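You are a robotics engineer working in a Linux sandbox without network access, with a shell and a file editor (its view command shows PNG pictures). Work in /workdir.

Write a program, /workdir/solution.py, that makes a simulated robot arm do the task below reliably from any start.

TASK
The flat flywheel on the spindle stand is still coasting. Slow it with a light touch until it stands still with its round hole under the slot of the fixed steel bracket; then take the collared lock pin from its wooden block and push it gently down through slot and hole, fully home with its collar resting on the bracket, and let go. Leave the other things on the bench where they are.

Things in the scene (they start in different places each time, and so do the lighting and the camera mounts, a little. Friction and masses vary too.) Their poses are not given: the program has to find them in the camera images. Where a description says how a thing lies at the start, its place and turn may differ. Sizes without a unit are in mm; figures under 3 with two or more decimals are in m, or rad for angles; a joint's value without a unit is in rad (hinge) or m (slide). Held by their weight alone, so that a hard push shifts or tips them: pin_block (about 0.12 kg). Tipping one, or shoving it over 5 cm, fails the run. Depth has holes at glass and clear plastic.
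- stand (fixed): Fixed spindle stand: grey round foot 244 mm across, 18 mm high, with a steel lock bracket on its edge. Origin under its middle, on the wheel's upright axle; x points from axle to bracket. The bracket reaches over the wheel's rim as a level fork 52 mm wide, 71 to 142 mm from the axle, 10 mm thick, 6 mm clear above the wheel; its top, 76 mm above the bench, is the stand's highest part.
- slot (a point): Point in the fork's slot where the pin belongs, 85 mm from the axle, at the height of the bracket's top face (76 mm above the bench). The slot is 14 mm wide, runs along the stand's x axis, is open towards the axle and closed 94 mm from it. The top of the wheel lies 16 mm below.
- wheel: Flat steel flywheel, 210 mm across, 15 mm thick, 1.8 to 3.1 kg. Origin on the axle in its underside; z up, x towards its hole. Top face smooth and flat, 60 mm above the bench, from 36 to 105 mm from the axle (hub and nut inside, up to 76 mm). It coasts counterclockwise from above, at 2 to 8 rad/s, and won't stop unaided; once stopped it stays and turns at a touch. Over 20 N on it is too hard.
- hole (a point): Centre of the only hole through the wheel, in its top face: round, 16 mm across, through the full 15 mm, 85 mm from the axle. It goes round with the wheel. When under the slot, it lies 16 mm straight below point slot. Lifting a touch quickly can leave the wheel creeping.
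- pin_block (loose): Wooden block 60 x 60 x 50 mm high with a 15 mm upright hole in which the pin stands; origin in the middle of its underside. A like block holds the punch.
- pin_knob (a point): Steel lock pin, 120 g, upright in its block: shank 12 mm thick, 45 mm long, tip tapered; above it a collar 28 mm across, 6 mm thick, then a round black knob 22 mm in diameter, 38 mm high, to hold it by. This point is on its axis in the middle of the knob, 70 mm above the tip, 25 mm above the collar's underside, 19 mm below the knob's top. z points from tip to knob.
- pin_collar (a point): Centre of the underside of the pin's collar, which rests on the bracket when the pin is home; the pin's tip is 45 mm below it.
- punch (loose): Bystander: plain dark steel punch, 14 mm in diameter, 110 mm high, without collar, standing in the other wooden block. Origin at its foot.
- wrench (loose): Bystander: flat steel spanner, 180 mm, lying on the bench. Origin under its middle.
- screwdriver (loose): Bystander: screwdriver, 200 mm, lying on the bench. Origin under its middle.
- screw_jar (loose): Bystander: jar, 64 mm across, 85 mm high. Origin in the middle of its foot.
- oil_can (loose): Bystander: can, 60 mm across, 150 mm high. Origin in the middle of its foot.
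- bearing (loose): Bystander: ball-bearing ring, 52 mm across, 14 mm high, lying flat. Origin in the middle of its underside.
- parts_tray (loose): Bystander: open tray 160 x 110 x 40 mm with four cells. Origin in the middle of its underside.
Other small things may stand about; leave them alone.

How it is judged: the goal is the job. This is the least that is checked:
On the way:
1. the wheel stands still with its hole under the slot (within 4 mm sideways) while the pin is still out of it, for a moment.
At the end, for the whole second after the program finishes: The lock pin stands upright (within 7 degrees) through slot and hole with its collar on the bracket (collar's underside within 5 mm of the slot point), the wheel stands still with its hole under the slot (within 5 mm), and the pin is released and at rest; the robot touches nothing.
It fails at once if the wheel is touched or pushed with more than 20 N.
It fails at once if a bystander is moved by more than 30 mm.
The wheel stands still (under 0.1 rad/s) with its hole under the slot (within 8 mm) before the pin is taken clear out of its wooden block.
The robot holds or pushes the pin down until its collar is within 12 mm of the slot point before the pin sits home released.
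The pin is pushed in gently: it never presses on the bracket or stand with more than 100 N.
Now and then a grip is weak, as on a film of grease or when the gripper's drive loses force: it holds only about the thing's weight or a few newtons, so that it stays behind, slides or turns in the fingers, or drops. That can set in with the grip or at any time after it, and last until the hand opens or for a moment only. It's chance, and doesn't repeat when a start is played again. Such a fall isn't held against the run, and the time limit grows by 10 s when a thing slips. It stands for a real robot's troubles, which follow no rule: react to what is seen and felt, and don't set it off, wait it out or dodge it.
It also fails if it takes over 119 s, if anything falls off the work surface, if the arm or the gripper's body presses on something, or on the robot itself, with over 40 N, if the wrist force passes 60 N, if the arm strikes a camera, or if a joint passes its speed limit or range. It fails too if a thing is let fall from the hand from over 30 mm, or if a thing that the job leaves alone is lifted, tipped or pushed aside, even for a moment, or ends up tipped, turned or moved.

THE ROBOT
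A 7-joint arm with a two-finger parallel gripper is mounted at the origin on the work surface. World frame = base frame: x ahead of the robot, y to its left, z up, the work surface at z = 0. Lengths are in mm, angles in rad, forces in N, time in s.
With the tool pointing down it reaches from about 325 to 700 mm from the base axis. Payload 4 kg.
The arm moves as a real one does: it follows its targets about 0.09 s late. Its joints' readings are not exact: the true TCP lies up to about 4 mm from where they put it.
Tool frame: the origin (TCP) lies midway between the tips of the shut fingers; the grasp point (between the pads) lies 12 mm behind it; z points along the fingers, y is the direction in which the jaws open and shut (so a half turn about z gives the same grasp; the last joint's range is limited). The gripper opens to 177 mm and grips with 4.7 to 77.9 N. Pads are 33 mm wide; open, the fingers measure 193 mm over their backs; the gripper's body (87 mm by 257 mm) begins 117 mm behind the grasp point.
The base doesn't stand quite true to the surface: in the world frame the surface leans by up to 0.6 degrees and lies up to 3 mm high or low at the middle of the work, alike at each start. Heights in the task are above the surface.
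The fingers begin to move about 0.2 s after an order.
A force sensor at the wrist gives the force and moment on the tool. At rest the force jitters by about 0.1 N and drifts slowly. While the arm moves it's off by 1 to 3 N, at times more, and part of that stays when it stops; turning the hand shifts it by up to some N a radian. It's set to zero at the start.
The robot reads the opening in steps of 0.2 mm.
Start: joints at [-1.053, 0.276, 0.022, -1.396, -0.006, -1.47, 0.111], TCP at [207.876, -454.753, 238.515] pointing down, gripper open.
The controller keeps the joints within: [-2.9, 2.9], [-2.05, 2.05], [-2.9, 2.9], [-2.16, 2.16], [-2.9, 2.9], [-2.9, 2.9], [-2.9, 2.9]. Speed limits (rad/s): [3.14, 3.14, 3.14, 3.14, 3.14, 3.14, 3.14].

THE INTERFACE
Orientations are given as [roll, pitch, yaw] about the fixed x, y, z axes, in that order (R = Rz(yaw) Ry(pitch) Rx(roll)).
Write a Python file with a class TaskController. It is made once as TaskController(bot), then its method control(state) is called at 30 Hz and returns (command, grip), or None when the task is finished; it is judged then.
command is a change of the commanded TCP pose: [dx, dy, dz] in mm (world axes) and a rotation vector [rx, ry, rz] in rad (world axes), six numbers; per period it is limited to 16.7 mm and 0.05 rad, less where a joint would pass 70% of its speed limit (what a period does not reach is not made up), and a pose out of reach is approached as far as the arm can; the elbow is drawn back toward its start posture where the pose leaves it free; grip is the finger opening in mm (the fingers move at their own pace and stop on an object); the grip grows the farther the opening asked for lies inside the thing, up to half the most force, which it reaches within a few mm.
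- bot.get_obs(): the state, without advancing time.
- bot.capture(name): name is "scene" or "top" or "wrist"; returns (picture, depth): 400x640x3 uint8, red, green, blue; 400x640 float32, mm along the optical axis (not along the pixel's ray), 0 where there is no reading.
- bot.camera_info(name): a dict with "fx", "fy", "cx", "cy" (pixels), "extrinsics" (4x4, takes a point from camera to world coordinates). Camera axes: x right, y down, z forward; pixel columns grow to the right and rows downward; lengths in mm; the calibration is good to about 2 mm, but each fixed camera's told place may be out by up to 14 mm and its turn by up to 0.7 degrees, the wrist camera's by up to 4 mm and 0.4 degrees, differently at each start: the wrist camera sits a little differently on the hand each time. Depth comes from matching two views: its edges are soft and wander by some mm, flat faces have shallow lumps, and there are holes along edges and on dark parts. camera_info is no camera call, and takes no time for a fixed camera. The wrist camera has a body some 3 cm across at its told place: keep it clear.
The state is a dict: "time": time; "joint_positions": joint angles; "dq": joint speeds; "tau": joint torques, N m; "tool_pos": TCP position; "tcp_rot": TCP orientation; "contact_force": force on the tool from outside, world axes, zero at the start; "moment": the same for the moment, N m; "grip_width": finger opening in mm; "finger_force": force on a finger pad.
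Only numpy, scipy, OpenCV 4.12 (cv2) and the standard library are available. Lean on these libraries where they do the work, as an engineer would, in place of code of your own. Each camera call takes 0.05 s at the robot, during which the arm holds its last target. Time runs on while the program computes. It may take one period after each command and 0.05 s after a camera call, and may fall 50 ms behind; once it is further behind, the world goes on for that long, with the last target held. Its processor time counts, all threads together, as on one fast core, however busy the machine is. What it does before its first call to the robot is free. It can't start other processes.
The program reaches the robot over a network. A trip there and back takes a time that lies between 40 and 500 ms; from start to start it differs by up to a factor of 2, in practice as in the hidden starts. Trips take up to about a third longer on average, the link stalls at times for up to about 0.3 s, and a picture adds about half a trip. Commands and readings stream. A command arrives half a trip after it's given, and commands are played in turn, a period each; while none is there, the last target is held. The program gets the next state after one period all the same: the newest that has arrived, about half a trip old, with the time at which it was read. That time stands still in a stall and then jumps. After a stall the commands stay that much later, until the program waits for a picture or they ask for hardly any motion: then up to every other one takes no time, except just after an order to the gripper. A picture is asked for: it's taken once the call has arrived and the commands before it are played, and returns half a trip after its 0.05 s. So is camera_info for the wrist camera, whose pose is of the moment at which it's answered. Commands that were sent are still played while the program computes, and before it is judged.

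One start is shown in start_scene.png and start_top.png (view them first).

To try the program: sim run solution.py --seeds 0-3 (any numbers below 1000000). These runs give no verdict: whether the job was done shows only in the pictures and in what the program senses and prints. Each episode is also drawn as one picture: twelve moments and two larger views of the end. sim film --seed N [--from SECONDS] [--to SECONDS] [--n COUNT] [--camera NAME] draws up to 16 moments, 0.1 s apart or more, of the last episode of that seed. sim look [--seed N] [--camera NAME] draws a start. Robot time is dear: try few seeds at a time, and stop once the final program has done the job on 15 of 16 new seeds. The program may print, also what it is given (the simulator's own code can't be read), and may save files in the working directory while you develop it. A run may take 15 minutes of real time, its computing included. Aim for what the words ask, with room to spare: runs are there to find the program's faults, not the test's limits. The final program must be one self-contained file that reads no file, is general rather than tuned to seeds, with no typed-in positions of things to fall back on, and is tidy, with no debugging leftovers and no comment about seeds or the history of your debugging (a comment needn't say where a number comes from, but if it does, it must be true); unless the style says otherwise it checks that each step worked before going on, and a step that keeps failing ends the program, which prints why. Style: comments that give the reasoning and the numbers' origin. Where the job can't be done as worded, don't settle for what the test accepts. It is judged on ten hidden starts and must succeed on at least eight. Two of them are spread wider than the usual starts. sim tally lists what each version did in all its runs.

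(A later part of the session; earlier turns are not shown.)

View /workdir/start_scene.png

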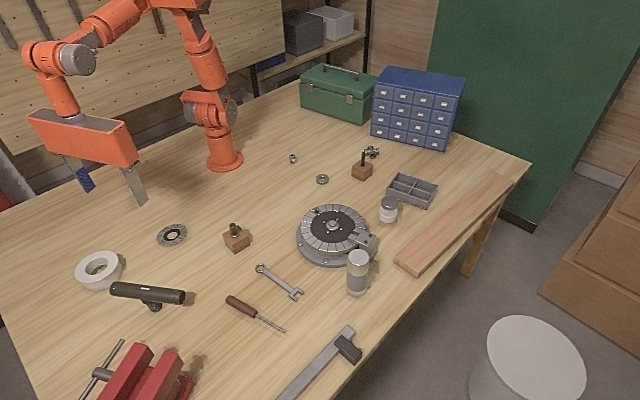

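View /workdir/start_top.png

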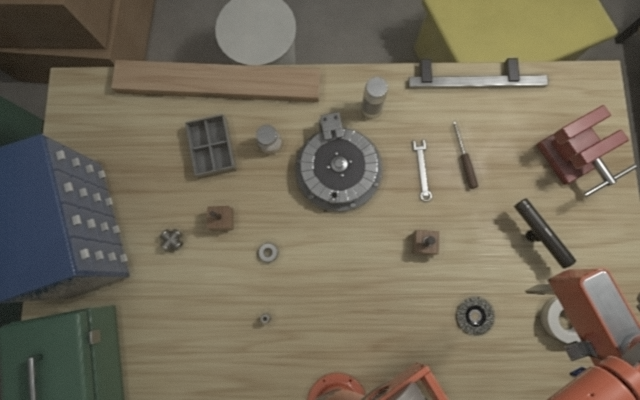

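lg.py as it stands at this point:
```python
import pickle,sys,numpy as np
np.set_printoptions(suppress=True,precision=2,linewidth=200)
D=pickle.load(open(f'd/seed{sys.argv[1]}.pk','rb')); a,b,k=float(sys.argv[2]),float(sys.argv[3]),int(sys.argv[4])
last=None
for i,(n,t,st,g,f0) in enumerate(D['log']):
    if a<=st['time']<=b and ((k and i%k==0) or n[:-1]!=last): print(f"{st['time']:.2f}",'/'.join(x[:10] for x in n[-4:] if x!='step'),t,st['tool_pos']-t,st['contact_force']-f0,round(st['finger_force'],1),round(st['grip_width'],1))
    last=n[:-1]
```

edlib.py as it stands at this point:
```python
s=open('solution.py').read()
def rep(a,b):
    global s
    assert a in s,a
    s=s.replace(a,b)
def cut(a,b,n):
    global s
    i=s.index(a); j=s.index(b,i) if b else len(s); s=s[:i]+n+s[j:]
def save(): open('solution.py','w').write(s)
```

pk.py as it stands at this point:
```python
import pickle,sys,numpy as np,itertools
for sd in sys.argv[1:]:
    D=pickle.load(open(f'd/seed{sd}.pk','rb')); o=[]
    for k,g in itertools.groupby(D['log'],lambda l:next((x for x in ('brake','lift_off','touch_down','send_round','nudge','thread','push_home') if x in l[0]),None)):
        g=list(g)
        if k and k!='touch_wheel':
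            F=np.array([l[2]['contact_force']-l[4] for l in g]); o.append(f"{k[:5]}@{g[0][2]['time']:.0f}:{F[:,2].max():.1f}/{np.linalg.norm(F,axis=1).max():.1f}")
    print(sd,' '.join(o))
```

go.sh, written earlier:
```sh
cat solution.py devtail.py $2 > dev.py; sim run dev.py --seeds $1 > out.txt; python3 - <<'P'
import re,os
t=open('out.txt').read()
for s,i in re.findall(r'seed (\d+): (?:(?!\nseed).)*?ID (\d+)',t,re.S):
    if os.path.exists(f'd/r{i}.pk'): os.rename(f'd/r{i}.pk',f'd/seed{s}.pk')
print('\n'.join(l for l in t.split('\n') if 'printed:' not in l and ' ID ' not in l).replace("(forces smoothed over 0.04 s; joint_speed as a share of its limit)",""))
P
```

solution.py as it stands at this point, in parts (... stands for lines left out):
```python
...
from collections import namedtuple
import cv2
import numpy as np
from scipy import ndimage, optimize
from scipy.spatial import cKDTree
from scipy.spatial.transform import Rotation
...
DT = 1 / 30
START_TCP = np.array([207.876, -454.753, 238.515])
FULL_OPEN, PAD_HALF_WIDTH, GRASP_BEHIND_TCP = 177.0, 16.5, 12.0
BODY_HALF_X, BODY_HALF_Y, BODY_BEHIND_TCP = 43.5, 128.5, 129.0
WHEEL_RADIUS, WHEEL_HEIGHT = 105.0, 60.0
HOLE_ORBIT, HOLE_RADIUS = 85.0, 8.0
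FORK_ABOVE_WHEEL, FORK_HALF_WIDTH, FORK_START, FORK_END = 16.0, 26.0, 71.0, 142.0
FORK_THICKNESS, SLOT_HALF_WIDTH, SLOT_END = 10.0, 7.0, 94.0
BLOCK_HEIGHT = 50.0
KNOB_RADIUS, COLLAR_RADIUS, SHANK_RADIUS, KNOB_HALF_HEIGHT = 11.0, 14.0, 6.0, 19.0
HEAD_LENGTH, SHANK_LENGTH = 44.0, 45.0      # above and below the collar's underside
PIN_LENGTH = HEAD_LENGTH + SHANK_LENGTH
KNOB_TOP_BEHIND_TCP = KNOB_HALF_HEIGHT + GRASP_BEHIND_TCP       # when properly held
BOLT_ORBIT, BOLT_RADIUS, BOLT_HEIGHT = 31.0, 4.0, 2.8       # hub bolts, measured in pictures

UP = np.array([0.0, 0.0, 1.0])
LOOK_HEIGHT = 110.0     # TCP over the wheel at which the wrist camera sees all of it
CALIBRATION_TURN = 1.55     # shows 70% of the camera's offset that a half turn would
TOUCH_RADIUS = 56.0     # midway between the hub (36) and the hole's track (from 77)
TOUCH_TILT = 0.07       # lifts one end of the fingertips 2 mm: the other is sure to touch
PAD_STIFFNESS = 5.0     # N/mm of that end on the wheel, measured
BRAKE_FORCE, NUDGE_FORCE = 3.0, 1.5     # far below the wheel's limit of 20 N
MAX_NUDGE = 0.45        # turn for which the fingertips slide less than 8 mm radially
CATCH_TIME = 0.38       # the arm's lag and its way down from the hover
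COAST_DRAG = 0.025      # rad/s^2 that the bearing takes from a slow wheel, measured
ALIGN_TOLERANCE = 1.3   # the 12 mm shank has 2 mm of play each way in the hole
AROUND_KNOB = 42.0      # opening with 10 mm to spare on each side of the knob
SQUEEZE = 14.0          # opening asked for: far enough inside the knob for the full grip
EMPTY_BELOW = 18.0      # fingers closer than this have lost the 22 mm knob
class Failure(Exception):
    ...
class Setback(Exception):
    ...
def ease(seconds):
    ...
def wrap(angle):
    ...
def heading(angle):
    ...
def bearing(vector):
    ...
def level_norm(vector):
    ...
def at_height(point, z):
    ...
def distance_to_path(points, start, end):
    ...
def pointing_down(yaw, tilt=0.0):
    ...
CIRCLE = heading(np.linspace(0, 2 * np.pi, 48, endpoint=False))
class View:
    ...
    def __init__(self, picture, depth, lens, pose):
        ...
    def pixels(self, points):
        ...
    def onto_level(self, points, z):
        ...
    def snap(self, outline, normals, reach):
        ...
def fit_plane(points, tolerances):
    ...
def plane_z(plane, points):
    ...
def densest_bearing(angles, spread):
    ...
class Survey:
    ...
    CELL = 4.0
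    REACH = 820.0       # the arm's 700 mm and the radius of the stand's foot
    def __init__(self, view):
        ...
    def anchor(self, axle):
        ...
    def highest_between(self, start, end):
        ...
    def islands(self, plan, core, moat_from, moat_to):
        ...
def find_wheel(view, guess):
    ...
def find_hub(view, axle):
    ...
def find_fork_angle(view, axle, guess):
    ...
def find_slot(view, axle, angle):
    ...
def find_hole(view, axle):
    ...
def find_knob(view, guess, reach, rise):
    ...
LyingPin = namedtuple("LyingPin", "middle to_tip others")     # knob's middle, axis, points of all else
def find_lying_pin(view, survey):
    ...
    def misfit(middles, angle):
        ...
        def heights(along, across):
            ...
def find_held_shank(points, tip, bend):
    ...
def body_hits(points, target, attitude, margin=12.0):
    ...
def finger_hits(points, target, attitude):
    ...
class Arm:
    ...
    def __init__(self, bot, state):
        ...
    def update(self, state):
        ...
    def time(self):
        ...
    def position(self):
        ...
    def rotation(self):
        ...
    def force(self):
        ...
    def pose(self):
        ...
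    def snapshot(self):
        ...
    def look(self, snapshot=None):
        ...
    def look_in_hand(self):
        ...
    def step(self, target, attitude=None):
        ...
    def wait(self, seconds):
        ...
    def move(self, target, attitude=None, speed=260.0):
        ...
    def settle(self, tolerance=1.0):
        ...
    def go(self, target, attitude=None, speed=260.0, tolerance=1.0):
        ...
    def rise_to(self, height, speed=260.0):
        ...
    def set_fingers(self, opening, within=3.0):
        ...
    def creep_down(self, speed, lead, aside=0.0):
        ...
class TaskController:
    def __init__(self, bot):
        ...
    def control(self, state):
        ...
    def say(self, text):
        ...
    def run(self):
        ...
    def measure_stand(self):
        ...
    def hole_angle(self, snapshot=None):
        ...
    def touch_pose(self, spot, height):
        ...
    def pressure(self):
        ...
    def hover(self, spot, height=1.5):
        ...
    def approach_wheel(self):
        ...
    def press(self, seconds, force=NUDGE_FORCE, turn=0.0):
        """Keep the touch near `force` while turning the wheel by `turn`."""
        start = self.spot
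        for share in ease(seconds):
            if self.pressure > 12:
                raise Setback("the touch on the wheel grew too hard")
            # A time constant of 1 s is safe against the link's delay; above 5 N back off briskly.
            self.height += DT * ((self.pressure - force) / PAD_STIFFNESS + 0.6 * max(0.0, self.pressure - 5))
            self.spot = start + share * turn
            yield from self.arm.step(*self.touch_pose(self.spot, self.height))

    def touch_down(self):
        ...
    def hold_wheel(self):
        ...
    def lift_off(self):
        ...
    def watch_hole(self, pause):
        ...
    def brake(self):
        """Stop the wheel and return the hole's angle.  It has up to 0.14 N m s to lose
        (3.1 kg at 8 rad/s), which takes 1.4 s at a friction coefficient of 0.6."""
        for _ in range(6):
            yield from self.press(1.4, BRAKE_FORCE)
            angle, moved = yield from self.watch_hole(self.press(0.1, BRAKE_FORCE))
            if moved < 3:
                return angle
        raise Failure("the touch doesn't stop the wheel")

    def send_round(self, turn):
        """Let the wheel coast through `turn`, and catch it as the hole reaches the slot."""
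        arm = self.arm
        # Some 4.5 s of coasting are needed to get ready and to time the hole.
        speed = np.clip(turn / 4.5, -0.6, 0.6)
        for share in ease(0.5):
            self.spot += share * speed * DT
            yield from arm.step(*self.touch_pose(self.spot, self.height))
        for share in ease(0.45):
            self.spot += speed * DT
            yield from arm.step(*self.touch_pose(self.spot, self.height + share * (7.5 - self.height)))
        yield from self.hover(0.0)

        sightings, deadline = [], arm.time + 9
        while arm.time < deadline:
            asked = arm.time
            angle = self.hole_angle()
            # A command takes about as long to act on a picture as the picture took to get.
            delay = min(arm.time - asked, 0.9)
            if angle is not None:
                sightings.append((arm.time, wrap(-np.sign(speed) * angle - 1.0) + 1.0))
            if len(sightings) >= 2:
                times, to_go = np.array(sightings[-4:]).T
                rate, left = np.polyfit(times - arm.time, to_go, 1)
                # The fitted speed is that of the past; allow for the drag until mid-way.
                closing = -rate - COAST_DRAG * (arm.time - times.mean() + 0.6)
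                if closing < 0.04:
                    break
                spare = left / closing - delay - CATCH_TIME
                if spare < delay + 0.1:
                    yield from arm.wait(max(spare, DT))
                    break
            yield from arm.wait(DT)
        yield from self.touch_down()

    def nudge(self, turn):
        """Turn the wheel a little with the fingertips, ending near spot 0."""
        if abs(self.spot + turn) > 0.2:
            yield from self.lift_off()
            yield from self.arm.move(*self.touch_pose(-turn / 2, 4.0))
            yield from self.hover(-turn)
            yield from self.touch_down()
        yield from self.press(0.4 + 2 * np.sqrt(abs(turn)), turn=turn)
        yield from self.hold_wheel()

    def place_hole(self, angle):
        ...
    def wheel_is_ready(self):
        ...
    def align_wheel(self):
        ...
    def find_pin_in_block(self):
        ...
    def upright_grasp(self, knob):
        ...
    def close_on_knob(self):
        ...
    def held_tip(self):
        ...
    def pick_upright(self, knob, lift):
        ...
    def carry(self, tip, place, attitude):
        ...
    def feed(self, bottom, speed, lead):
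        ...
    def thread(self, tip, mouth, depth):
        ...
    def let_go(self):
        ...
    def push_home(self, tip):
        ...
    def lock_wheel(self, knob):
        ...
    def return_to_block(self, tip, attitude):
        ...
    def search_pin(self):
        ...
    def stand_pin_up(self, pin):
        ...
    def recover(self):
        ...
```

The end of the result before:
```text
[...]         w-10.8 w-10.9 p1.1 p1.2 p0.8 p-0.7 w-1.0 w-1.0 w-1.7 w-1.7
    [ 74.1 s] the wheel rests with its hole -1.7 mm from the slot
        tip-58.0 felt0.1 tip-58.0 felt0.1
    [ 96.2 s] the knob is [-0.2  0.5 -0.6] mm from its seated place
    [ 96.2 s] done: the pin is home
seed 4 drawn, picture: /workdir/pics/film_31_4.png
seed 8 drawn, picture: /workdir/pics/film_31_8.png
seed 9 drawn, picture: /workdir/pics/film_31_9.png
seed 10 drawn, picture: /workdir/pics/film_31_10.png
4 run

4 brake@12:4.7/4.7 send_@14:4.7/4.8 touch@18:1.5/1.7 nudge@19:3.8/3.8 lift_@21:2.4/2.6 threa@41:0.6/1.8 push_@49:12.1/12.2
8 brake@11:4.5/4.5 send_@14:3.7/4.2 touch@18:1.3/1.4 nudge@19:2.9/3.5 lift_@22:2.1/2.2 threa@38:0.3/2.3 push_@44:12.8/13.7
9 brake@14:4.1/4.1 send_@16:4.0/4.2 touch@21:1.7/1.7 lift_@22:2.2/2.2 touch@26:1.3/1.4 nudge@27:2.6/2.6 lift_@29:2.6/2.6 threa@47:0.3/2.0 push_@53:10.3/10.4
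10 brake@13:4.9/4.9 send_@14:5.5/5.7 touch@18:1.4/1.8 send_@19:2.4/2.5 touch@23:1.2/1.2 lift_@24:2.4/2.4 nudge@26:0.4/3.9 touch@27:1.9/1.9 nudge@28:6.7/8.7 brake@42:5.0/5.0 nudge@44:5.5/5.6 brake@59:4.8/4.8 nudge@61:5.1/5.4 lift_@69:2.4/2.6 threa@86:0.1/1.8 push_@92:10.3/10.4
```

```bash
cd /workdir; python3 lg.py 10 25.5 34 5 | cut -c1-125; echo; python3 lg.py 10 42 51 7 | cut -c1-125; echo;  python3 lg.py 10 61 71 8 | cut -c1-125
```

```text
25.53 place_hole/nudge/move [518.9  -27.79  66.13] [-1.36 -0.58 -2.82] [0.06 0.1  0.1 ] 0.0 0.5
25.60 place_hole/nudge/move [519.06 -24.28  66.27] [-1.13 -4.1  -2.23] [ 0.28 -0.11 -0.01] 0.0 0.5
25.74 hover/go/move [519.35 -17.49  66.41] [ -0.92 -10.87  -1.11] [-0.32 -0.08 -0.13] 0.0 0.5
25.93 hover/go/move [519.57  -8.45  64.33] [ -0.86 -17.48   1.96] [-0.47 -1.4   0.35] 0.0 0.5
26.04 nudge/hover/go/settle [519.61  -6.69  63.92] [ 0.09 -9.55  2.65] [-0.07  3.87  0.3 ] 0.0 0.5
26.11 nudge/hover/go/settle [519.61  -6.69  63.92] [ 0.1  -8.09  2.6 ] [-0.27  0.1  -0.17] 0.0 0.5
26.27 nudge/hover/go/settle [519.61  -6.69  63.92] [ 1.32 -1.24  2.02] [-0.2   0.09 -0.12] 0.0 0.5
26.43 nudge/hover/go/settle [519.61  -6.69  63.92] [0.88 1.31 1.33] [ 0.03 -0.08 -0.03] 0.0 0.5
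26.61 nudge/hover/go/settle [519.61  -6.69  63.92] [0.59 0.28 1.06] [ 0.2   0.12 -0.06] 0.0 0.5
26.76 nudge/hover/go/settle [519.61  -6.69  63.92] [ 0.49 -0.34  1.07] [-0.06  0.09 -0.12] 0.0 0.5
26.94 nudge/hover/go/settle [519.61  -6.69  63.92] [ 0.27 -0.38  0.68] [-0.2  -0.   -0.02] 0.0 0.5
27.11 place_hole/nudge/hover/wait [519.61  -6.69  63.92] [ 0.06 -0.41  0.25] [ 0.02  0.14 -0.1 ] 0.0 0.5
27.23 place_hole/nudge/touch_down [519.61  -6.69  63.88] [-0.04 -0.39  0.12] [0.06 0.11 0.02] 0.0 0.5
27.27 place_hole/nudge/touch_down [519.61  -6.69  63.76] [-0.08 -0.3   0.19] [-0.11  0.08  0.04] 0.0 0.5
27.43 place_hole/nudge/touch_down [519.61  -6.69  62.66] [-0.16 -0.13  1.2 ] [-0.09 -0.01 -0.04] 0.0 0.5
27.60 touch_down/hold_wheel/press [519.61  -6.69  62.11] [ 0.12 -0.05  1.47] [-0.08  0.13 -0.05] 0.0 0.5
27.77 touch_down/hold_wheel/press [519.61  -6.69  62.07] [ 0.15 -0.02  0.41] [ 0.11 -0.04  0.44] 0.3 0.5
27.94 touch_down/hold_wheel/press [519.61  -6.69  62.06] [ 0.12 -0.01  0.23] [-0.05 -0.02  1.35] 0.6 0.5
28.10 touch_down/hold_wheel/press [519.61  -6.69  62.06] [ 0.11 -0.01  0.17] [ 0.01 -0.04  1.63] 0.8 0.5
28.20 place_hole/nudge/press [519.61  -6.72  62.06] [0.1  0.02 0.13] [-0.15  0.    1.86] 0.8 0.5
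28.27 place_hole/nudge/press [519.61  -6.95  62.07] [0.09 0.25 0.11] [-0.03  0.01  1.91] 0.9 0.5
28.44 place_hole/nudge/press [519.58  -8.39  62.1 ] [0.09 1.69 0.04] [ 0.07 -0.05  2.15] 1.0 0.5
28.61 place_hole/nudge/press [519.54 -10.78  62.15] [ 0.05  3.89 -0.06] [-0.    0.15  2.48] 1.1 0.5
28.77 place_hole/nudge/press [519.47 -13.75  62.21] [-0.12  6.39 -0.17] [-0.11  0.38  2.59] 1.3 0.5
28.93 place_hole/nudge/press [519.37 -16.99  62.29] [-0.32  8.86 -0.35] [-0.07  2.07  3.32] 1.7 0.5
29.10 place_hole/nudge/press [519.26 -20.23  62.39] [-2.13  6.92 -0.56] [-2.77  0.57  3.94] 2.3 0.5
29.26 place_hole/nudge/press [519.13 -23.22  62.62] [-2.49  6.43 -0.9 ] [-5.    2.03  6.05] 3.0 0.5
29.43 place_hole/nudge/press [519.01 -25.73  62.96] [-2.62  6.31 -1.24] [-4.91  1.45  6.67] 3.2 0.5
29.60 place_hole/nudge/press [518.92 -27.52  63.29] [-2.71  5.65 -1.58] [-5.09  1.73  6.46] 3.2 0.5
29.77 place_hole/nudge/press [518.88 -28.34  63.52] [-2.86  2.93 -1.73] [-4.4   0.7   5.71] 2.9 0.5
29.83 nudge/hold_wheel/press [518.88 -28.37  63.61] [-2.9   2.07 -1.79] [-4.08  0.67  5.55] 2.8 0.5
29.94 nudge/hold_wheel/press [518.88 -28.37  63.69] [-2.97  0.75 -1.82] [-3.4   0.72  5.14] 2.5 0.5
30.11 nudge/hold_wheel/press [518.88 -28.37  63.79] [-2.53 -0.44 -1.58] [-3.06  0.48  2.83] 1.4 0.5
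30.27 nudge/hold_wheel/press [518.88 -28.37  63.75] [ 0.51 -1.1  -0.7 ] [ 0.27 -0.25  0.27] 0.0 0.5
30.44 nudge/hold_wheel/press [518.88 -28.37  63.71] [ 1.13 -1.33 -0.47] [0.13 0.01 0.01] 0.0 0.5
30.61 nudge/hold_wheel/press [518.88 -28.37  63.66] [ 0.39 -1.06 -0.43] [ 0.03 -0.06  0.03] 0.0 0.5
30.76 nudge/hold_wheel/press [518.88 -28.37  63.61] [ 0.14 -0.54 -0.43] [0.02 0.13 0.21] 0.0 0.5
30.93 nudge/hold_wheel/press [518.88 -28.37  63.57] [ 0.04 -0.16 -0.41] [-0.09  0.08  0.25] 0.0 0.5
31.10 nudge/hold_wheel/press [518.88 -28.37  63.53] [ 0.04  0.1  -0.38] [0.   0.21 0.26] 0.0 0.5
31.27 nudge/hold_wheel/press [518.88 -28.37  63.49] [ 0.07  0.32 -0.36] [-0.16  0.11  0.27] 0.0 0.5
31.44 nudge/hold_wheel/press [518.88 -28.37  63.45] [ 0.09  0.49 -0.33] [-0.03  0.04  0.2 ] 0.0 0.5
31.60 nudge/hold_wheel/press [518.88 -28.37  63.4 ] [ 0.13  0.37 -0.27] [-0.07  0.06  0.03] 0.0 0.5
31.77 nudge/hold_wheel/press [518.88 -28.37  63.36] [0.24 0.34 0.01] [-0.19  0.22  0.16] 0.0 0.5
31.89 nudge/hold_wheel/press [518.88 -28.37  63.31] [0.29 0.14 0.22] [0.02 0.15 0.09] 0.0 0.5
32.10 nudge/hold_wheel/press [518.88 -28.37  63.26] [0.35 0.03 0.38] [0.07 0.01 0.14] 0.0 0.5
32.27 nudge/hold_wheel/press [518.88 -28.37  63.21] [0.37 0.   0.44] [ 0.1   0.07 -0.02] 0.0 0.5
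32.44 nudge/hold_wheel/press [518.88 -28.37  63.16] [0.39 0.   0.48] [ 0.01 -0.    0.08] 0.0 0.5
32.60 nudge/hold_wheel/press [518.88 -28.37  63.11] [0.01 0.01 0.31] [-0.17 -0.09  0.16] 0.0 0.5
32.68 nudge/hold_wheel/press [518.88 -28.37  63.07] [-0.14  0.01  0.26] [-0.08  0.05  0.15] 0.0 0.5
32.93 nudge/hold_wheel/press [518.88 -28.37  63.03] [-0.1   0.    0.16] [-0.14 -0.07  0.31] 0.0 0.5
33.08 nudge/hold_wheel/press [518.88 -28.37  62.99] [-0.05  0.01  0.14] [-0.22 -0.06  0.34] 0.0 0.5
33.27 nudge/hold_wheel/press [518.88 -28.37  62.94] [-0.01  0.    0.13] [-0.38  0.01  0.24] 0.0 0.5
33.44 nudge/hold_wheel/press [518.88 -28.37  62.9 ] [ 0.   -0.    0.14] [-0.27  0.1   0.24] 0.0 0.5
33.59 nudge/hold_wheel/press [518.88 -28.37  62.86] [0.01 0.   0.15] [-0.42 -0.04  0.3 ] 0.0 0.5
33.77 nudge/hold_wheel/press [518.88 -28.37  62.82] [ 0.02 -0.    0.16] [-0.2   0.03  0.3 ] 0.0 0.5
33.83 align_whee/move [518.88 -28.37  63.47] [ 0.03 -0.   -0.49] [-0.32 -0.03  0.18] 0.0 0.5
33.92 align_whee/move [518.88 -28.37  71.23] [ 0.03 -0.   -8.27] [-0.2  -0.08  0.26] 0.0 0.5

42.09 align_whee/brake/press [518.88 -28.37  61.99] [ 0.15 -0.02  0.46] [-0.29 -0.07  0.98] 0.4 0.5
42.33 align_whee/brake/press [518.88 -28.37  61.92] [ 0.12 -0.04  0.42] [-0.25 -0.09  1.49] 0.7 0.5
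42.56 align_whee/brake/press [518.88 -28.37  61.87] [ 0.08 -0.04  0.31] [-0.24  0.01  2.51] 1.2 0.5
42.79 align_whee/brake/press [518.88 -28.37  61.86] [ 0.05 -0.03  0.2 ] [-0.15 -0.08  3.25] 1.6 0.5
43.02 align_whee/brake/press [518.88 -28.37  61.89] [ 0.02 -0.03  0.07] [-0.2   0.    3.87] 1.9 0.5
43.24 align_whee/brake/press [518.88 -28.37  61.95] [ 0.01 -0.03 -0.04] [-0.11 -0.    4.35] 2.1 0.5
43.42 brake/watch_hole/press [518.88 -28.37  62.  ] [ 0.   -0.03 -0.14] [-0.12 -0.07  4.63] 2.2 0.5
43.81 brake/watch_hole/press [518.88 -28.37  62.02] [-0.01 -0.02 -0.22] [ 0.05 -0.15  4.94] 2.4 0.5
43.88 place_hole/nudge/press [518.88 -28.36  62.07] [-0.01 -0.02 -0.26] [ 0.02 -0.18  4.92] 2.4 0.5
44.34 place_hole/nudge/press [518.9  -28.03  62.21] [-0.03 -0.3  -0.42] [-0.1  -0.11  5.23] 2.5 0.5
44.57 place_hole/nudge/press [518.94 -27.14  62.39] [-0.09 -1.24 -0.61] [-0.14 -0.23  5.08] 2.5 0.5
44.79 place_hole/nudge/press [518.99 -26.3   62.62] [-0.08 -1.6  -0.86] [ 0.02 -0.18  5.39] 2.5 0.5
45.01 nudge/hold_wheel/press [519.   -26.06  62.82] [-0.08 -1.6  -1.07] [-0.1  -0.34  5.37] 2.6 0.5
45.04 nudge/hold_wheel/press [519.   -26.06  62.85] [-0.07 -1.55 -1.11] [-0.12 -0.29  5.41] 2.6 0.5
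45.25 nudge/hold_wheel/press [519.   -26.06  63.09] [-0.05 -1.38 -1.35] [-0.04 -0.18  5.3 ] 2.6 0.5
45.49 place_hole/nudge/press [519.   -26.05  63.33] [-0.04 -1.3  -1.6 ] [-0.08 -0.42  5.53] 2.6 0.5
46.10 place_hole/nudge/press [519.02 -25.65  63.58] [-0.04 -1.56 -1.86] [-0.11 -0.47  5.47] 2.6 0.5
46.33 place_hole/nudge/press [519.05 -25.04  63.74] [ 0.01 -1.95 -1.71] [ 0.1  -0.5   3.58] 1.6 0.5
46.56 place_hole/nudge/press [519.06 -24.71  63.74] [-0.3  -0.87 -1.19] [0.25 0.17 0.33] 0.1 0.5
46.59 nudge/hold_wheel/press [519.06 -24.71  63.73] [-0.49 -0.66 -1.11] [ 0.13 -0.03  0.04] 0.1 0.5
46.80 nudge/hold_wheel/press [519.06 -24.71  63.67] [-0.68  0.07 -0.61] [0.19 0.08 0.  ] 0.0 0.5
47.02 nudge/hold_wheel/press [519.06 -24.71  63.6 ] [-0.65  0.14 -0.36] [0.1  0.04 0.03] 0.0 0.5
47.26 nudge/hold_wheel/press [519.06 -24.71  63.53] [-0.64  0.01 -0.25] [0.09 0.2  0.09] 0.0 0.5
47.50 nudge/hold_wheel/press [519.06 -24.71  63.46] [-0.61  0.21 -0.2 ] [ 0.09 -0.    0.11] 0.0 0.5
47.73 nudge/hold_wheel/press [519.06 -24.71  63.4 ] [-0.33  0.25  0.02] [-0.04  0.06  0.14] 0.0 0.5
47.94 nudge/hold_wheel/press [519.06 -24.71  63.34] [-0.23  0.24  0.14] [-0.    0.12  0.19] 0.0 0.5
48.17 nudge/hold_wheel/press [519.06 -24.71  63.27] [-0.23  0.12  0.2 ] [-0.1  -0.07  0.03] 0.0 0.5
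48.42 nudge/hold_wheel/press [519.06 -24.71  63.21] [-0.23  0.13  0.27] [-0.08  0.11  0.09] 0.0 0.5
48.66 nudge/hold_wheel/press [519.06 -24.71  63.14] [-0.23  0.13  0.33] [-0.17  0.01  0.14] 0.0 0.5
48.88 nudge/hold_wheel/press [519.06 -24.71  63.08] [0.15 0.34 0.37] [-0.04  0.11 -0.01] 0.0 0.5
49.13 nudge/hold_wheel/press [519.06 -24.71  63.01] [0.29 0.28 0.44] [-0.05  0.09  0.07] 0.0 0.5
49.36 nudge/hold_wheel/press [519.06 -24.71  62.95] [0.36 0.05 0.51] [-0.08  0.    0.16] 0.0 0.5
49.59 nudge/hold_wheel/press [519.06 -24.71  62.89] [ 0.42 -0.02  0.56] [-0.22  0.09  0.22] 0.0 0.5
49.80 nudge/hold_wheel/press [519.06 -24.71  62.82] [ 0.47 -0.04  0.63] [-0.07  0.05  0.11] 0.0 0.5
50.06 nudge/hold_wheel/press [519.06 -24.71  62.76] [ 0.54 -0.04  0.69] [-0.    0.18  0.1 ] 0.0 0.5
50.30 nudge/hold_wheel/press [519.06 -24.71  62.69] [ 0.6  -0.04  0.76] [-0.09  0.05  0.13] 0.0 0.5
50.52 nudge/hold_wheel/press [519.06 -24.71  62.62] [ 0.66 -0.04  0.82] [0.01 0.2  0.09] 0.0 0.5
50.59 align_whee/move [519.06 -24.71  63.27] [ 0.67 -0.04  0.17] [-0.1   0.17  0.14] 0.0 0.5
50.76 align_whee/move [519.06 -24.71  78.52] [  0.17  -0.04 -15.61] [ 0.08 -0.11  0.06] 0.0 0.5
50.94 align_whee/wheel_is_r/move [519.37 -24.91  90.71] [ -2.17   0.43 -27.42] [-0.35  0.33 -1.71] 0.0 0.5
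50.97 align_whee/wheel_is_r/move [520.27 -25.48  91.01] [ -4.06   1.06 -26.46] [-0.64 -0.32 -1.98] 0.0 0.5

61.09 place_hole/nudge/press [518.86 -28.64  62.16] [ 0.01  0.3  -0.38] [-0.01  0.08  4.88] 2.5 0.5
61.35 place_hole/nudge/press [518.76 -30.4   62.36] [ 0.08  1.76 -0.59] [-0.04  0.35  4.94] 2.5 0.5
61.63 place_hole/nudge/press [518.61 -32.86  62.57] [ 0.08  3.15 -0.78] [-0.31  0.29  4.71] 2.5 0.5
61.89 place_hole/nudge/press [518.48 -34.92  62.76] [ 0.15  4.17 -0.98] [0.17 1.05 4.86] 2.5 0.5
62.12 nudge/hold_wheel/press [518.44 -35.51  62.89] [ 0.13  1.63 -0.91] [-0.31  0.72  3.5 ] 1.9 0.5
62.17 nudge/hold_wheel/press [518.44 -35.51  62.9 ] [ 0.13  1.2  -0.87] [0.44 0.49 3.28] 1.7 0.5
62.42 nudge/hold_wheel/press [518.44 -35.51  62.93] [-0.24 -0.17 -0.7 ] [1.27 0.16 1.48] 0.9 0.5
62.63 place_hole/nudge/press [518.44 -35.51  62.92] [-0.81 -0.16 -0.57] [1.13 0.33 1.21] 0.6 0.5
62.99 place_hole/nudge/press [518.44 -35.46  62.9 ] [-0.83 -0.44 -0.31] [0.24 0.17 0.08] 0.1 0.5
63.25 place_hole/nudge/press [518.47 -35.07  62.82] [-0.65 -0.84 -0.05] [ 0.06  0.19 -0.22] 0.0 0.5
63.52 place_hole/nudge/press [518.49 -34.8   62.73] [-0.48 -0.49  0.09] [ 0.29  0.29 -0.3 ] 0.0 0.5
63.56 nudge/hold_wheel/press [518.49 -34.8   62.71] [-0.47 -0.36  0.09] [ 0.18  0.32 -0.19] 0.0 0.5
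63.77 nudge/hold_wheel/press [518.49 -34.8   62.64] [-0.38  0.03  0.17] [-0.04  0.31 -0.14] 0.0 0.5
64.03 nudge/hold_wheel/press [518.49 -34.8   62.56] [ 0.   -0.04  0.24] [0.05 0.16 0.01] 0.0 0.5
64.31 nudge/hold_wheel/press [518.49 -34.8   62.48] [0.31 0.06 0.31] [-0.07  0.24 -0.17] 0.0 0.5
64.59 nudge/hold_wheel/press [518.49 -34.8   62.4 ] [0.49 0.2  0.38] [-0.07  0.29  0.21] 0.0 0.5
64.85 nudge/hold_wheel/press [518.49 -34.8   62.33] [0.6  0.17 0.44] [-0.08  0.25  0.06] 0.0 0.5
65.12 nudge/hold_wheel/press [518.49 -34.8   62.26] [ 0.7  -0.05  0.51] [-0.24  0.39  0.11] 0.0 0.5
65.38 nudge/hold_wheel/press [518.49 -34.8   62.2 ] [ 0.39 -0.03  0.32] [0.15 0.34 0.71] 0.3 0.5
65.66 nudge/hold_wheel/press [518.49 -34.8   62.17] [0.34 0.02 0.23] [0.54 0.29 1.1 ] 0.5 0.5
65.76 place_hole/nudge/press [518.49 -34.79  62.16] [ 0.33 -0.    0.22] [0.8  0.4  1.19] 0.6 0.5
66.28 place_hole/nudge/press [518.5  -34.63  62.16] [ 0.24 -0.27  0.17] [1.22 0.14 1.59] 0.6 0.5
66.54 place_hole/nudge/press [518.53 -34.2   62.15] [ 0.17 -0.73  0.14] [1.51 0.34 1.63] 0.7 0.5
66.78 nudge/hold_wheel/press [518.54 -34.03  62.17] [ 0.15 -0.6   0.07] [1.59 0.26 1.92] 0.9 0.5
66.81 nudge/hold_wheel/press [518.54 -34.03  62.17] [ 0.14 -0.58  0.06] [1.58 0.13 1.86] 0.9 0.5
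67.08 nudge/hold_wheel/press [518.54 -34.03  62.19] [ 0.13 -0.47  0.01] [1.67 0.34 1.95] 1.0 0.5
67.28 place_hole/nudge/press [518.54 -34.03  62.21] [ 0.13 -0.58  0.  ] [1.67 0.3  1.91] 1.0 0.5
67.65 place_hole/nudge/press [518.54 -33.99  62.21] [ 0.1  -0.28 -0.03] [1.5  0.11 1.99] 1.0 0.5
67.91 place_hole/nudge/press [518.56 -33.68  62.24] [ 0.08 -0.48 -0.06] [1.41 0.11 2.02] 1.0 0.5
68.20 nudge/hold_wheel/press [518.57 -33.5   62.28] [ 0.08 -0.57 -0.11] [1.04 0.11 2.22] 1.1 0.5
68.47 nudge/hold_wheel/press [518.57 -33.5   62.33] [ 0.08 -0.71 -0.16] [1.01 0.08 2.37] 1.1 0.5
68.68 align_whee/place_hole/lift_off [518.57 -33.5   62.36] [ 0.06 -0.32 -0.19] [1.12 0.11 2.37] 1.1 0.5
69.10 align_whee/place_hole/lift_off [518.57 -33.5   62.36] [ 0.   -0.03 -0.08] [1.55 0.26 1.5 ] 0.7 0.5
69.33 align_whee/place_hole/lift_off [518.57 -33.5   62.58] [-0.06 -0.02 -0.28] [1.43 0.22 1.45] 0.7 0.5
69.60 align_whee/place_hole/lift_off [518.57 -33.5   63.12] [-0.34  0.2  -0.76] [1.22 0.37 1.3 ] 0.6 0.5
69.89 align_whee/place_hole/lift_off [518.57 -33.5   63.98] [-0.94  0.22 -1.43] [0.41 0.12 0.44] 0.2 0.5
70.17 align_whee/place_hole/lift_off [518.57 -33.5   65.05] [-1.5   0.25 -2.  ] [ 0.28 -0.03 -0.09] 0.0 0.5
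70.20 align_whee/place_hole/watch_hole/wait [518.57 -33.5   65.05] [-1.57  0.25 -1.91] [ 0.14  0.   -0.14] 0.0 0.5
70.74 align_whee/place_hole/watch_hole/wait [518.57 -33.5   65.05] [-0.17  0.25 -0.07] [ 0.06  0.06 -0.06] 0.0 0.5
70.82 align_whee/move [518.57 -33.5   65.7 ] [-0.12  0.24 -0.7 ] [ 0.12  0.03 -0.07] 0.0 0.5
```

```bash
cd /workdir; cat > ed.py <<'E'
from edlib import *
rep("PAD_STIFFNESS = 5.0","PAD_STIFFNESS = 6.0")
rep("NUDGE_FORCE = 3.0, 1.5","NUDGE_FORCE = 2.2, 1.5")
cut("            # A time constant of 1 s","            self.spot = start",'''            # A time constant of 1 s is safe against the link's delay.  Stuck joints don't
            # follow the trim, so it is kept from winding up above the face unless the
            # touch is getting hard.
            if self.pressure > 6:
                self.height += DT * (self.pressure - 5)
            elif self.height > 0.1:
                self.height -= DT * (3.0 if self.pressure < force else 0.0)
            else:
                self.height += DT * (self.pressure - force) / PAD_STIFFNESS
''')
rep("takes 1.4 s at a friction coefficient of 0.6","takes 1.6 s at a friction coefficient of 0.7")
rep("self.press(1.4, BRAKE","self.press(1.6, BRAKE")
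cut("        # Some 4.5 s of","        for share in ease(0.5)",'''        # Fast enough to outlast the drag, slow enough to leave some 4 s to time the hole.
        speed = np.copysign(0.1 + 0.14 * abs(turn), turn)
''')
rep('''            yield from self.arm.move(*self.touch_pose(-turn / 2, 4.0))
            yield from self.hover(-turn)
''','''            yield from self.arm.move(*self.touch_pose(-turn / 2, 4.0))
            yield from self.hover(-turn / 2)
''')
rep("with the fingertips, ending near spot 0.","with the fingertips, which stay near spot 0.")
rep("# turn for which the fingertips slide less than 8 mm radially","# turn for which the fingertips slide under 2 mm radially")
save()
E
python3 ed.py
cat > drop.py <<'E'
_T2=TaskController
class TaskController(_T2):
    _n=0;_t=None
    def control(s,st):
        r=super().control(st)
        if r is None: return r
        n=s._log[-1][0]
        if 'carry' in n and 'go' in n and s._t is None:
            s._n+=1
            if s._n==22: s._t=0
        if s._t is not None and s._t<8: s._t+=1; return r[0],27
        return r
E
bash go.sh 10-12 drop.py; python3 pk.py 10 11 12
```

```text
seed 10: ran (60.42 s, 0.87 s of it while the program computed)
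  peaks : {'wrist_N': 5.01, 'joint_speed': 0.5}
        m233.9 m35.9 m178.7 w232.9 w232.9 s107.2 s90.9 s75.1 s59.7 s42.7 p-8.4 p0.3 w-0.5 w-0.5 w-0.9 w-1.3
    [ 28.4 s] the wheel rests with its hole -1.3 mm from the slot
        tip-57.6 felt0.1
    [ 41.2 s] the pin is no longer in the hand
    [ 45.2 s] pin found: lying
    [ 53.7 s] the pin stayed behind
    [ 58.8 s] pin found: lying
    [ 58.8 s] giving up: the pin lies where the hand can't get at it without touching other things
seed 11: stopped at 134.92 s: the program stopped with an error, or used up its computing time (134.92 s, 0.73 s of it while the program computed)
  peaks : {'wrist_N': 9.44, 'joint_speed': 0.56}
    Traceback (most recent call last):
      File "/workdir/dev.py", line 1140, in control
        r=super().control(st)
      File "/workdir/dev.py", line 1126, in control
        if r is None or (st['time']>117 and not s._saved): s._saved=True; s._save()
                                                                          ~~~~~~~^^
      File "/workdir/dev.py", line 1118, in _save
        def _save(s): _pk.dump(dict(log=s._log,pics=s._pics,felt=getattr(s,'felt_offset',None),face=getattr(s,'face',None)),open(f'/workdir/d/r{s._id}.pk','wb'))
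                      ~~~~~~~~^^^^^^^^^^^^^^^^^^^^^^^^^^^^^^^^^^^^^^^^^^^^^^^^^^^^^^^^^^^^^^^^^^^^^^^^^^^^^^^^^^^^^^^^^^^^^^^^^^^^^^^^^^^^^^^^^^^^^^^^^^^^^^^^^^^
    OSError: [Errno 27] File too large
        m-36.6 m-203.3 m-41.0 m82.3 w-124.3 w-125.0 s-76.6 s-66.3 s-56.0 s-46.6 s-37.7 s-30.0 s-22.2 s-15.1 p0.1 w-0.8 w-0.6 w-1.1 w-1.0
    [ 29.1 s] the wheel rests with its hole -1.0 mm from the slot
        tip-57.4 felt0.8
    [ 46.1 s] the pin is no longer in the hand
    [ 50.7 s] pin found: lying
        w-21.9 w-21.6
    [ 80.9 s] the hole is not at rest under the slot
        w-21.3 w-21.4 p0.9 p-0.0 w-0.6 w-0.6 w-1.1 w-1.3
    [101.2 s] the wheel rests with its hole -1.3 mm from the slot
        tip-63.9 felt0.8
    [110.2 s] the pin slips in the fingers
    [113.9 s] pin found: block
        tip-57.8 felt0.8 tip-57.6 felt0.8
    [134.8 s] the knob is [ 1.2  0.6 -0.1] mm from its seated place
    [134.8 s] done: the pin is home
seed 12: ran (60.46 s, 0.75 s of it while the program computed)
  peaks : {'wrist_N': 6.38, 'joint_speed': 0.46}
        m1.9 m-153.2 m5.8 m87.9 w-33.5 w-33.4 p3.5 p-2.1 p0.0 w0.1 w-0.1 w-0.7 w-0.6
    [ 30.5 s] the wheel rests with its hole -0.6 mm from the slot
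        tip-56.3 felt-2.4
    [ 45.1 s] the pin is no longer in the hand
    [ 48.8 s] pin found: lying
    [ 59.0 s] giving up: there is no room to stand the pin in its block
seed 10 drawn, picture: /workdir/pics/film_34_10.png
seed 11 drawn, picture: /workdir/pics/film_34_11.png
seed 12 drawn, picture: /workdir/pics/film_34_12.png
3 run

10 brake@13:3.9/4.1 send_@15:3.1/3.7 touch@20:1.1/1.2 nudge@21:2.6/2.7 lift_@23:2.2/3.0
Traceback (most recent call last):
  File "/workdir/pk.py", line 3, in <module>
    D=pickle.load(open(f'd/seed{sd}.pk','rb')); o=[]
_pickle.UnpicklingError: pickle data was truncated
```

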